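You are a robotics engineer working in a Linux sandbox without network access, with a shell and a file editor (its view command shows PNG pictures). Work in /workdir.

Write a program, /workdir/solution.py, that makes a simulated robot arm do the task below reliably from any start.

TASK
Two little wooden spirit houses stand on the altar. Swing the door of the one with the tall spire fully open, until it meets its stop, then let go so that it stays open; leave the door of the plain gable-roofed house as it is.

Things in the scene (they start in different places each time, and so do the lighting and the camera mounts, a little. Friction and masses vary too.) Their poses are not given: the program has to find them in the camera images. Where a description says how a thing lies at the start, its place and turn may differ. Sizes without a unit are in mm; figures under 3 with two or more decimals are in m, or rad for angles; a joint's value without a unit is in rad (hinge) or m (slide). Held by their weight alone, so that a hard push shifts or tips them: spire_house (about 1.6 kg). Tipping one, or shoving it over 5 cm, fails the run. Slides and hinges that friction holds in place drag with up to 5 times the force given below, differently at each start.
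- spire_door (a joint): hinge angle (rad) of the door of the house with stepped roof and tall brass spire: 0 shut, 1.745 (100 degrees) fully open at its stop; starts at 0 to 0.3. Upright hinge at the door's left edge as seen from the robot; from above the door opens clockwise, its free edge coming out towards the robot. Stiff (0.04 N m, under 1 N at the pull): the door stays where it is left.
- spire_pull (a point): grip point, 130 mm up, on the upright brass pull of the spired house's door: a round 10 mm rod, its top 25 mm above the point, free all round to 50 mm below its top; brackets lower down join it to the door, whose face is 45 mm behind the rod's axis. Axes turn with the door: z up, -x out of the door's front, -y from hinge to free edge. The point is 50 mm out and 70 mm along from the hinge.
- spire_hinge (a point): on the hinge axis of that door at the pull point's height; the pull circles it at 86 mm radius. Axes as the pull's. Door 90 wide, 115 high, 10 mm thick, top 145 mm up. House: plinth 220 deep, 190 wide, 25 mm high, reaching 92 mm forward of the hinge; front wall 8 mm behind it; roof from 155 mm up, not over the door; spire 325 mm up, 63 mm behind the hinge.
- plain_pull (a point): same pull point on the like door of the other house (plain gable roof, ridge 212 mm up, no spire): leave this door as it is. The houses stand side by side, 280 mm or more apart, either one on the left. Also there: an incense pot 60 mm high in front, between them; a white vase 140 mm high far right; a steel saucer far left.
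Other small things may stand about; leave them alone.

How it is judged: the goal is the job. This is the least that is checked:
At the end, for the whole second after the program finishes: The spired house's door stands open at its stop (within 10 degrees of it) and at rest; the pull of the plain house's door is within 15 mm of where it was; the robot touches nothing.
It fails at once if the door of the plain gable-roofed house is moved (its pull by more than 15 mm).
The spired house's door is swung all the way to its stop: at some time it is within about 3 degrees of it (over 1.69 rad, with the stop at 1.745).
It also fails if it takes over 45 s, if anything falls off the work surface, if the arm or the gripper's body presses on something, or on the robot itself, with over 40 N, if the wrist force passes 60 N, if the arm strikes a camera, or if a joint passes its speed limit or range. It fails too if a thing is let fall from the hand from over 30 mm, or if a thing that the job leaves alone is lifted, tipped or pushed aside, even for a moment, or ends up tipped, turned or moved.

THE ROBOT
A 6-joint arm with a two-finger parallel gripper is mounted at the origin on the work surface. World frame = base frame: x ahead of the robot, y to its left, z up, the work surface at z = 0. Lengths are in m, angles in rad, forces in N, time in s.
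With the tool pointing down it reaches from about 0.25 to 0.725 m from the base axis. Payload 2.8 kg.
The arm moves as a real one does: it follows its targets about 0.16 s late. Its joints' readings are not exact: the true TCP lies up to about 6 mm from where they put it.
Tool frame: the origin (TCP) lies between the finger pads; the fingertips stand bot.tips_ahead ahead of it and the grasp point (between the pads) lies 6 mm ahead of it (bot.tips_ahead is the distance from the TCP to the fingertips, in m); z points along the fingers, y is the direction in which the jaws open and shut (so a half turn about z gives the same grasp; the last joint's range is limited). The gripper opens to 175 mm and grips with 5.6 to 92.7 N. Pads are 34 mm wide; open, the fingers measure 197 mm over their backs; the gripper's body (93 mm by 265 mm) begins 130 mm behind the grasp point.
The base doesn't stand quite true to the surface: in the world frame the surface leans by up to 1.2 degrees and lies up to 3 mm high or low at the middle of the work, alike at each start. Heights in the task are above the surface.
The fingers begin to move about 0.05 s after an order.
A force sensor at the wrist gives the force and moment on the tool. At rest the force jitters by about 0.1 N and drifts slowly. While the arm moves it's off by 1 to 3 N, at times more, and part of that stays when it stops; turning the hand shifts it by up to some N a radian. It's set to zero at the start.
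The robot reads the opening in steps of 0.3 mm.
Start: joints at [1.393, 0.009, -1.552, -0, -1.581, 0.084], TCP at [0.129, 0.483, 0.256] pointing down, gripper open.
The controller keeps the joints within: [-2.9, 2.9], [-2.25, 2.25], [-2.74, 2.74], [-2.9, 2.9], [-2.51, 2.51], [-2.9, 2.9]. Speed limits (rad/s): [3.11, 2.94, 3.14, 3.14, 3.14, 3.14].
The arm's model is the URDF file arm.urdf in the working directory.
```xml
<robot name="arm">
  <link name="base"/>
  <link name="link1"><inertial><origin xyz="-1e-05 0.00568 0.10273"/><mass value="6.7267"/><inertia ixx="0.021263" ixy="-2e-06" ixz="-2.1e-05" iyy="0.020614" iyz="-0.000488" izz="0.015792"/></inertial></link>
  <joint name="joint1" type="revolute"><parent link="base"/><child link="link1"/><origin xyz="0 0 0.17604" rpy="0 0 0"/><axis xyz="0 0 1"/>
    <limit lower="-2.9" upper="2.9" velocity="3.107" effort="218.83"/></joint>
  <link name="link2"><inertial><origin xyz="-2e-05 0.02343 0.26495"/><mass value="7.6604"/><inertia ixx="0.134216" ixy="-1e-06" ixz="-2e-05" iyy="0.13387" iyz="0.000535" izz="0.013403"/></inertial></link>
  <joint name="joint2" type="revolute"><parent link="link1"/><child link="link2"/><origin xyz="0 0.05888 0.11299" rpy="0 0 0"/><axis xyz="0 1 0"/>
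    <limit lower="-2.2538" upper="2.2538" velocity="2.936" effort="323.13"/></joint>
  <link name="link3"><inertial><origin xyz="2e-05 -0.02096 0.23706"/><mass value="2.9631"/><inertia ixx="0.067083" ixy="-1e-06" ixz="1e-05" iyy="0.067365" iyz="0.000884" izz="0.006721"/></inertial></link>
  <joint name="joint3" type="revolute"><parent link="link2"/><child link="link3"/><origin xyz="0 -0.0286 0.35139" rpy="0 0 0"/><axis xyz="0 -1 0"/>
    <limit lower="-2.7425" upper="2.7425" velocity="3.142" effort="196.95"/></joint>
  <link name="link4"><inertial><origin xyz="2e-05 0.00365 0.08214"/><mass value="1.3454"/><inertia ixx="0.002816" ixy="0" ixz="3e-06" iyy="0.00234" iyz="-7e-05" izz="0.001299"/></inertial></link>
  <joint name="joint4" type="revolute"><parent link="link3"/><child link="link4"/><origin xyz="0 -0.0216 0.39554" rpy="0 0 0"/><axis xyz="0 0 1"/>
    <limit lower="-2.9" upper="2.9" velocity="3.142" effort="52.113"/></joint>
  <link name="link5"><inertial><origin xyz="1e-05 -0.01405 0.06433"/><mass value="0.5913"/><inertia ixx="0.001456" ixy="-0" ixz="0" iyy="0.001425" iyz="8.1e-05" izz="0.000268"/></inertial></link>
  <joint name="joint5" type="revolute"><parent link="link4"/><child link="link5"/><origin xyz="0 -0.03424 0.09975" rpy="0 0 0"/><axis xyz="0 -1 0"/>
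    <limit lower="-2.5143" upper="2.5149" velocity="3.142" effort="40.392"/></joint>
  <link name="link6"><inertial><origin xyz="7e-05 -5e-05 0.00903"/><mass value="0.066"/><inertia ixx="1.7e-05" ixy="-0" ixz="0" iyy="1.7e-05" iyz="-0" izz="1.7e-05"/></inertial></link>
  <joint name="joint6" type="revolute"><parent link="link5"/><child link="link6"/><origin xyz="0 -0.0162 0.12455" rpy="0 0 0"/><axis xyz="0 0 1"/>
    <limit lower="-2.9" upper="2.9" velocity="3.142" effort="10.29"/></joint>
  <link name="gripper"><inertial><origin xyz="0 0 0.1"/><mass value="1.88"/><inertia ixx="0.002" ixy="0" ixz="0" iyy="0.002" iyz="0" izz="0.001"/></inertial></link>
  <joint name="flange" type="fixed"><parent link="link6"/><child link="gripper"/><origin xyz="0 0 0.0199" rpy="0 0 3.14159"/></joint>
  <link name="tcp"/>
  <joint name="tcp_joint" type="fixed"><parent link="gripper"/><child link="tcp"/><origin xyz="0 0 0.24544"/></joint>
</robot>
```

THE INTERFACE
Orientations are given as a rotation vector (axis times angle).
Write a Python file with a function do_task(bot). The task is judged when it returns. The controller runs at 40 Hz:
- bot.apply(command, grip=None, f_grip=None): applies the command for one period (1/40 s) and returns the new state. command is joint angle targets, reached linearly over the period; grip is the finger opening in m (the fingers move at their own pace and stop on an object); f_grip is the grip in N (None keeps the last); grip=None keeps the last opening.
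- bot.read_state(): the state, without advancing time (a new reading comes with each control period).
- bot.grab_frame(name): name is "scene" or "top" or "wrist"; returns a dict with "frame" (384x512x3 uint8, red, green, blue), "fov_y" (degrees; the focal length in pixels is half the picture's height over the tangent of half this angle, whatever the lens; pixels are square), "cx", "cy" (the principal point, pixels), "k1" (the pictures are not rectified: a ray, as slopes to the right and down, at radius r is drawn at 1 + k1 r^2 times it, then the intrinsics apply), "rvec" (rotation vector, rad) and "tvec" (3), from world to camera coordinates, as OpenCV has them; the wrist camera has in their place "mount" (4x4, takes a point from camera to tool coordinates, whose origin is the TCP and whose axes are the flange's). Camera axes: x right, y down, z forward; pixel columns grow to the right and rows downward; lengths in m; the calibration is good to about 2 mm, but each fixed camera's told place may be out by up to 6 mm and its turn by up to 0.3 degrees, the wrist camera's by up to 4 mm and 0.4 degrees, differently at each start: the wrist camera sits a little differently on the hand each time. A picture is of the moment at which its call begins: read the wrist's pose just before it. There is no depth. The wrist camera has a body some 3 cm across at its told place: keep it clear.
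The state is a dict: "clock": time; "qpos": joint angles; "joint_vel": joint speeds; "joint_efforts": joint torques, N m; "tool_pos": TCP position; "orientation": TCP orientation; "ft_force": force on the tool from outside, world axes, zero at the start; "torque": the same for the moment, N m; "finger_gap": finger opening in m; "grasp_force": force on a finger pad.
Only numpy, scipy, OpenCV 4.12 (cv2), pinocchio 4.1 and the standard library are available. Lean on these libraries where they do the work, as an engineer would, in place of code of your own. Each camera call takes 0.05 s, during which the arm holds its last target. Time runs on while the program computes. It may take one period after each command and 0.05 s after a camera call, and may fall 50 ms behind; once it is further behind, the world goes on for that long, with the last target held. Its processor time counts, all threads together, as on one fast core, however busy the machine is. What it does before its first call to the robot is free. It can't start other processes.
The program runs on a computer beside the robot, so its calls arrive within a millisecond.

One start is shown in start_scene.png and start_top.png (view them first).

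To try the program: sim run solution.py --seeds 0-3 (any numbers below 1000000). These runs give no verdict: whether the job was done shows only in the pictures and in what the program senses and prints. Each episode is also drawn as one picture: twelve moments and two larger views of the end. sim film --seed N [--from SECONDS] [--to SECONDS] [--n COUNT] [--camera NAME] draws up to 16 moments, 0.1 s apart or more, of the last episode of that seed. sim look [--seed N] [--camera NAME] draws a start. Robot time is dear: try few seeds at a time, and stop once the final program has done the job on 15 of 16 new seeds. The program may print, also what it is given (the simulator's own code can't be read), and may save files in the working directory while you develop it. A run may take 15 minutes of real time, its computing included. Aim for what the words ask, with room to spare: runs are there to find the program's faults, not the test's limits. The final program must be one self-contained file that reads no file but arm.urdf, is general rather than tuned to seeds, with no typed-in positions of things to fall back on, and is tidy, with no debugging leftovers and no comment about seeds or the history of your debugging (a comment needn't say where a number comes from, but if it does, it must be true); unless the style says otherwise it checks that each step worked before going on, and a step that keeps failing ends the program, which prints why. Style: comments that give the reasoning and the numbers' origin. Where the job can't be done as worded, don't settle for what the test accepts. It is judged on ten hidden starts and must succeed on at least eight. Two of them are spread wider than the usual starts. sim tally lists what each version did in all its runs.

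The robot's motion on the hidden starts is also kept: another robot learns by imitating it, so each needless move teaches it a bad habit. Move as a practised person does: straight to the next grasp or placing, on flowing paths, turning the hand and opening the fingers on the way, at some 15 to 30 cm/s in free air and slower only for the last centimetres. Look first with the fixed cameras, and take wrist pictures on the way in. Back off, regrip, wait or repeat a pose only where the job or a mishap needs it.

View /workdir/start_scene.png

View /workdir/start_top.png

```bash
cd /workdir; ls -la; sim --help; cat arm.urdf | head -50; nproc; python3 -c "import matplotlib"
```

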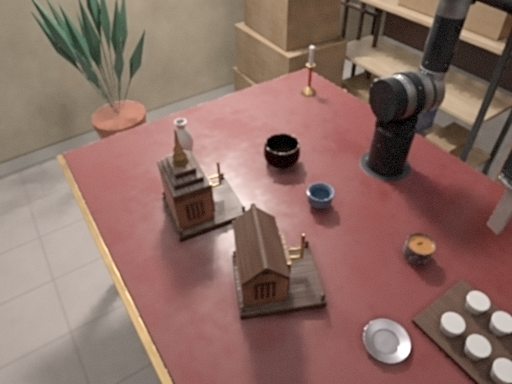

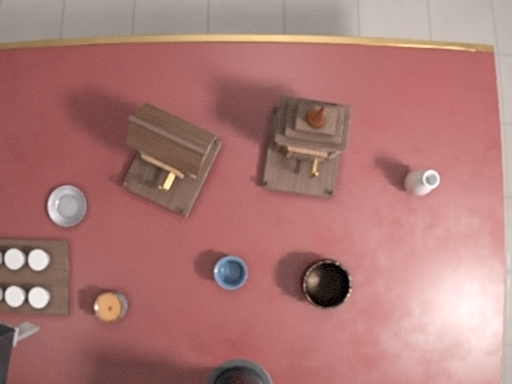

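```text
total 544
drwxr-xr-x  3 agent agent   4096 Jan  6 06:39 .
drwxr-xr-x 23 root  root    4096 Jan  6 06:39 ..
-rw-r--r--  1 agent agent   3052 Jan  1  1970 arm.urdf
drwxr-xr-x  2 agent agent   4096 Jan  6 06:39 pics
-rw-r--r--  1 agent agent 277458 Jan  1  1970 start_scene.png
-rw-r--r--  1 agent agent 259246 Jan  1  1970 start_top.png
usage: sim [-h] {run,look,film,tally} ...

positional arguments:
  {run,look,film,tally}

options:
  -h, --help            show this help message and exit
<robot name="arm">
  <link name="base"/>
  <link name="link1"><inertial><origin xyz="-1e-05 0.00568 0.10273"/><mass value="6.7267"/><inertia ixx="0.021263" ixy="-2e-06" ixz="-2.1e-05" iyy="0.020614" iyz="-0.000488" izz="0.015792"/></inertial></link>
  <joint name="joint1" type="revolute"><parent link="base"/><child link="link1"/><origin xyz="0 0 0.17604" rpy="0 0 0"/><axis xyz="0 0 1"/>
    <limit lower="-2.9" upper="2.9" velocity="3.107" effort="218.83"/></joint>
  <link name="link2"><inertial><origin xyz="-2e-05 0.02343 0.26495"/><mass value="7.6604"/><inertia ixx="0.134216" ixy="-1e-06" ixz="-2e-05" iyy="0.13387" iyz="0.000535" izz="0.013403"/></inertial></link>
  <joint name="joint2" type="revolute"><parent link="link1"/><child link="link2"/><origin xyz="0 0.05888 0.11299" rpy="0 0 0"/><axis xyz="0 1 0"/>
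    <limit lower="-2.2538" upper="2.2538" velocity="2.936" effort="323.13"/></joint>
  <link name="link3"><inertial><origin xyz="2e-05 -0.02096 0.23706"/><mass value="2.9631"/><inertia ixx="0.067083" ixy="-1e-06" ixz="1e-05" iyy="0.067365" iyz="0.000884" izz="0.006721"/></inertial></link>
  <joint name="joint3" type="revolute"><parent link="link2"/><child link="link3"/><origin xyz="0 -0.0286 0.35139" rpy="0 0 0"/><axis xyz="0 -1 0"/>
    <limit lower="-2.7425" upper="2.7425" velocity="3.142" effort="196.95"/></joint>
  <link name="link4"><inertial><origin xyz="2e-05 0.00365 0.08214"/><mass value="1.3454"/><inertia ixx="0.002816" ixy="0" ixz="3e-06" iyy="0.00234" iyz="-7e-05" izz="0.001299"/></inertial></link>
  <joint name="joint4" type="revolute"><parent link="link3"/><child link="link4"/><origin xyz="0 -0.0216 0.39554" rpy="0 0 0"/><axis xyz="0 0 1"/>
    <limit lower="-2.9" upper="2.9" velocity="3.142" effort="52.113"/></joint>
  <link name="link5"><inertial><origin xyz="1e-05 -0.01405 0.06433"/><mass value="0.5913"/><inertia ixx="0.001456" ixy="-0" ixz="0" iyy="0.001425" iyz="8.1e-05" izz="0.000268"/></inertial></link>
  <joint name="joint5" type="revolute"><parent link="link4"/><child link="link5"/><origin xyz="0 -0.03424 0.09975" rpy="0 0 0"/><axis xyz="0 -1 0"/>
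    <limit lower="-2.5143" upper="2.5149" velocity="3.142" effort="40.392"/></joint>
  <link name="link6"><inertial><origin xyz="7e-05 -5e-05 0.00903"/><mass value="0.066"/><inertia ixx="1.7e-05" ixy="-0" ixz="0" iyy="1.7e-05" iyz="-0" izz="1.7e-05"/></inertial></link>
  <joint name="joint6" type="revolute"><parent link="link5"/><child link="link6"/><origin xyz="0 -0.0162 0.12455" rpy="0 0 0"/><axis xyz="0 0 1"/>
    <limit lower="-2.9" upper="2.9" velocity="3.142" effort="10.29"/></joint>
  <link name="gripper"><inertial><origin xyz="0 0 0.1"/><mass value="1.88"/><inertia ixx="0.002" ixy="0" ixz="0" iyy="0.002" iyz="0" izz="0.001"/></inertial></link>
  <joint name="flange" type="fixed"><parent link="link6"/><child link="gripper"/><origin xyz="0 0 0.0199" rpy="0 0 3.14159"/></joint>
  <link name="tcp"/>
  <joint name="tcp_joint" type="fixed"><parent link="gripper"/><child link="tcp"/><origin xyz="0 0 0.24544"/></joint>
</robot>4
Traceback (most recent call last):
  File "<string>", line 1, in <module>
    import matplotlib
ModuleNotFoundError: No module named 'matplotlib'
```

```bash
cd /workdir; for c in run look film tally; do sim $c --help; done; sim look --seed 1; sim look --seed 1 --camera wrist; ls pics
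```

```text
usage: sim run [-h] [--seeds SEEDS] [--film] program

positional arguments:
  program

options:
  -h, --help     show this help message and exit
  --seeds SEEDS
  --film
usage: sim look [-h] [--seed SEED] [--camera CAMERA]

options:
  -h, --help       show this help message and exit
  --seed SEED
  --camera CAMERA
usage: sim film [-h] [--seed SEED] [--from START] [--to STOP] [--n N]
                [--camera CAMERA]

options:
  -h, --help       show this help message and exit
  --seed SEED
  --from START
  --to STOP
  --n N
  --camera CAMERA
usage: sim tally [-h] [program]

positional arguments:
  program

options:
  -h, --help  show this help message and exit
picture: /workdir/pics/look_1.png
picture: /workdir/pics/look_2.png
look_1.png
look_2.png
```

View /workdir/pics/look_1.png

View /workdir/pics/look_2.png

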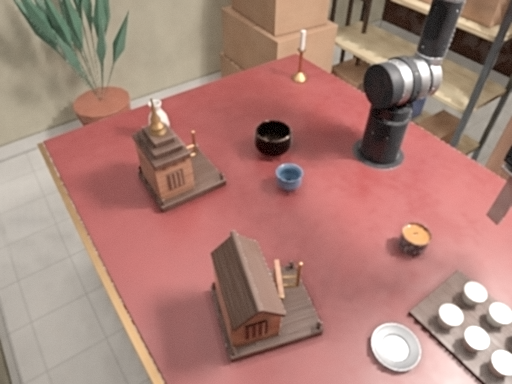

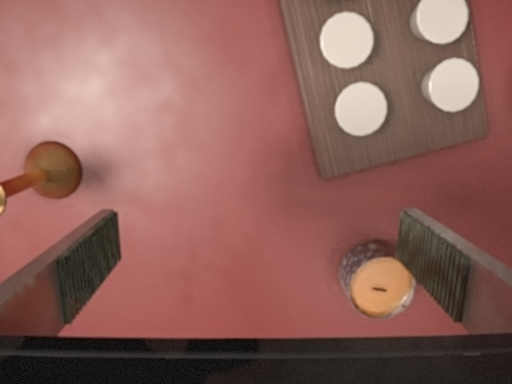

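```bash
cd /workdir; mkdir -p data; cat > capture.py <<'E'
import pickle, glob, numpy as np
def do_task(bot):
    s=bot.read_state()
    d={n:bot.grab_frame(n) for n in ("scene","top","wrist")}
    d["state"]=s
    import time
    n=len(glob.glob("data/cap_*.pkl"))
    pickle.dump(d,open("data/cap_%d.pkl"%time.time_ns(),"wb"))
    np.set_printoptions(precision=4,suppress=True)
    if n<2:
        print(bot.tips_ahead, s)
        for k in ("scene","top","wrist"): print(k,{a:b for a,b in d[k].items() if a!="frame"})
    print(d["top"]["tvec"])
E
time sim run capture.py --seeds 0-15; ls data pics
```

```text
seed 0: ran (1.45 s)
  peaks (forces smoothed over 0.04 s; joint_speed as a share of its limit): {'wrist_N': 0.03, 'joint_speed': 0.0}
  printed:
    [-0.0325  0.5403  1.2294]
seed 1: ran (1.45 s)
  peaks (forces smoothed over 0.04 s; joint_speed as a share of its limit): {'wrist_N': 0.03, 'joint_speed': 0.0}
  printed:
    0.017 {'clock': 0.0, 'qpos': array([ 1.3926,  0.0089, -1.553 ,  0.0001, -1.5809,  0.0836]), 'joint_vel': array([-0.0005,  0.0003, -0.0015, -0.0002,  0.0019,  0.0015]), 'joint_efforts': array([ -0.4455, -26.2896,  25.6676,  -1.3175,   0.0162,   0.026 ]), 'tool_pos': array([0.1293, 0.4826, 0.2549]), 'orientation': array([ 2.4918,  1.912 , -0.0016]), 'ft_force': array([0., 0., 0.]), 'torque': array([0.0053, 0.0036, 0.002 ]), 'grasp_force': 0.0, 'finger_gap': 0.175056}
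    scene {'fov_y': 52.256119435498455, 'cx': 254.76124482372933, 'cy': 188.60837790976768, 'k1': -0.06720005528483038, 'rvec': array([ 0.8006,  2.5673, -1.05  ]), 'tvec': array([ 0.4305, -0.1259,  1.363 ])}
    top {'fov_y': 43.2720340128878, 'cx': 255.14128197063937, 'cy': 193.2305925613586, 'k1': -0.1945269218686895, 'rvec': array([ 2.162, -2.207,  0.057]), 'tvec': array([-0.0108,  0.5368,  1.2466])}
    wrist {'fov_y': 50.54756987909044, 'cx': 248.1511991948892, 'cy': 191.6680562478979, 'k1': -0.06868059521141509, 'mount': array([[ 0.0011, -0.9739, -0.227 ,  0.0824],
           [ 1.    ,  0.0011, -0.0001, -0.0099],
           [ 0.0004, -0.227 ,  0.9739, -0.2247],
           [ 0.    ,  0.    ,  0.    ,  1.    ]])}
    [-0.0108  0.5368  1.2466]
seed 2: ran (1.45 s)
  peaks (forces smoothed over 0.04 s; joint_speed as a share of its limit): {'wrist_N': 0.03, 'joint_speed': 0.0}
  printed:
    0.017 {'clock': 0.0, 'qpos': array([ 1.3926,  0.0089, -1.553 ,  0.0001, -1.5809,  0.0836]), 'joint_vel': array([-0.0007, -0.0008,  0.0013,  0.0006,  0.0009, -0.0016]), 'joint_efforts': array([ -0.4515, -26.3142,  25.6527,  -1.3222,  -0.0122,  -0.0201]), 'tool_pos': array([0.1293, 0.4826, 0.2549]), 'orientation': array([ 2.4918,  1.912 , -0.0016]), 'ft_force': array([0., 0., 0.]), 'torque': array([-0.0001,  0.0008,  0.0006]), 'grasp_force': 0.0, 'finger_gap': 0.175056}
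    scene {'fov_y': 52.256119435498455, 'cx': 254.76124482372933, 'cy': 188.60837790976768, 'k1': -0.06720005528483038, 'rvec': array([ 0.8038,  2.577 , -1.0827]), 'tvec': array([ 0.4597, -0.12  ,  1.3937])}
    top {'fov_y': 43.2720340128878, 'cx': 255.14128197063937, 'cy': 193.2305925613586, 'k1': -0.1945269218686895, 'rvec': array([ 2.2166, -2.1826,  0.0815]), 'tvec': array([-0.0454,  0.542 ,  1.2528])}
    wrist {'fov_y': 50.54756987909044, 'cx': 248.1511991948892, 'cy': 191.6680562478979, 'k1': -0.06868059521141509, 'mount': array([[ 0.0011, -0.9739, -0.227 ,  0.0824],
           [ 1.    ,  0.0011, -0.0001, -0.0099],
           [ 0.0004, -0.227 ,  0.9739, -0.2247],
           [ 0.    ,  0.    ,  0.    ,  1.    ]])}
    [-0.0454  0.542   1.2528]
seed 3: ran (1.45 s)
  peaks (forces smoothed over 0.04 s; joint_speed as a share of its limit): {'wrist_N': 0.03, 'joint_speed': 0.0}
  printed:
    [-0.0215  0.517   1.2697]
seed 4: ran (1.45 s)
  peaks (forces smoothed over 0.04 s; joint_speed as a share of its limit): {'wrist_N': 0.03, 'joint_speed': 0.0}
  printed:
    [-0.0215  0.542   1.2483]
seed 5: ran (1.45 s)
  peaks (forces smoothed over 0.04 s; joint_speed as a share of its limit): {'wrist_N': 0.03, 'joint_speed': 0.0}
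  printed:
    [-0.026   0.5276  1.2444]
seed 6: ran (1.45 s)
  peaks (forces smoothed over 0.04 s; joint_speed as a share of its limit): {'wrist_N': 0.03, 'joint_speed': 0.0}
  printed:
    [-0.0458  0.5398  1.2515]
seed 7: ran (1.45 s)
  peaks (forces smoothed over 0.04 s; joint_speed as a share of its limit): {'wrist_N': 0.03, 'joint_speed': 0.0}
  printed:
    [-0.0267  0.5345  1.2299]
seed 8: ran (1.45 s)
  peaks (forces smoothed over 0.04 s; joint_speed as a share of its limit): {'wrist_N': 0.03, 'joint_speed': 0.0}
  printed:
    [-0.0581  0.5329  1.2541]
seed 9: ran (1.45 s)
  peaks (forces smoothed over 0.04 s; joint_speed as a share of its limit): {'wrist_N': 0.03, 'joint_speed': 0.0}
  printed:
    [-0.0145  0.5472  1.2505]
seed 10: ran (1.45 s)
  peaks (forces smoothed over 0.04 s; joint_speed as a share of its limit): {'wrist_N': 0.03, 'joint_speed': 0.0}
  printed:
    [-0.0526  0.5103  1.2804]
seed 11: ran (1.45 s)
  peaks (forces smoothed over 0.04 s; joint_speed as a share of its limit): {'wrist_N': 0.03, 'joint_speed': 0.0}
  printed:
    [-0.0101  0.5353  1.2606]
seed 12: ran (1.45 s)
  peaks (forces smoothed over 0.04 s; joint_speed as a share of its limit): {'wrist_N': 0.03, 'joint_speed': 0.0}
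  printed:
    [-0.0362  0.5374  1.2457]
seed 13: ran (1.45 s)
  peaks (forces smoothed over 0.04 s; joint_speed as a share of its limit): {'wrist_N': 0.03, 'joint_speed': 0.0}
  printed:
    [-0.0174  0.5347  1.2665]
seed 14: ran (1.45 s)
  peaks (forces smoothed over 0.04 s; joint_speed as a share of its limit): {'wrist_N': 0.03, 'joint_speed': 0.0}
  printed:
    [-0.0448  0.511   1.2651]
seed 15: ran (1.45 s)
  peaks (forces smoothed over 0.04 s; joint_speed as a share of its limit): {'wrist_N': 0.03, 'joint_speed': 0.0}
  printed:
    [-0.0185  0.5253  1.2593]
16 run
data:
cap_1799217588216350207.pkl
cap_1799217589010550503.pkl
cap_1799217589113035490.pkl
cap_1799217589655277058.pkl
cap_1799217591613652340.pkl
cap_1799217592906168328.pkl
cap_1799217592969100794.pkl
cap_1799217593088300870.pkl
cap_1799217594994693533.pkl
cap_1799217596352166747.pkl
cap_1799217596475431347.pkl
cap_1799217596592895450.pkl
cap_1799217598263219371.pkl
cap_1799217599340494570.pkl
cap_1799217599744027746.pkl
cap_1799217599938814029.pkl

pics:
look_1.png
look_2.png

real	0m14.311s
user	0m0.047s
sys	0m0.004s
```

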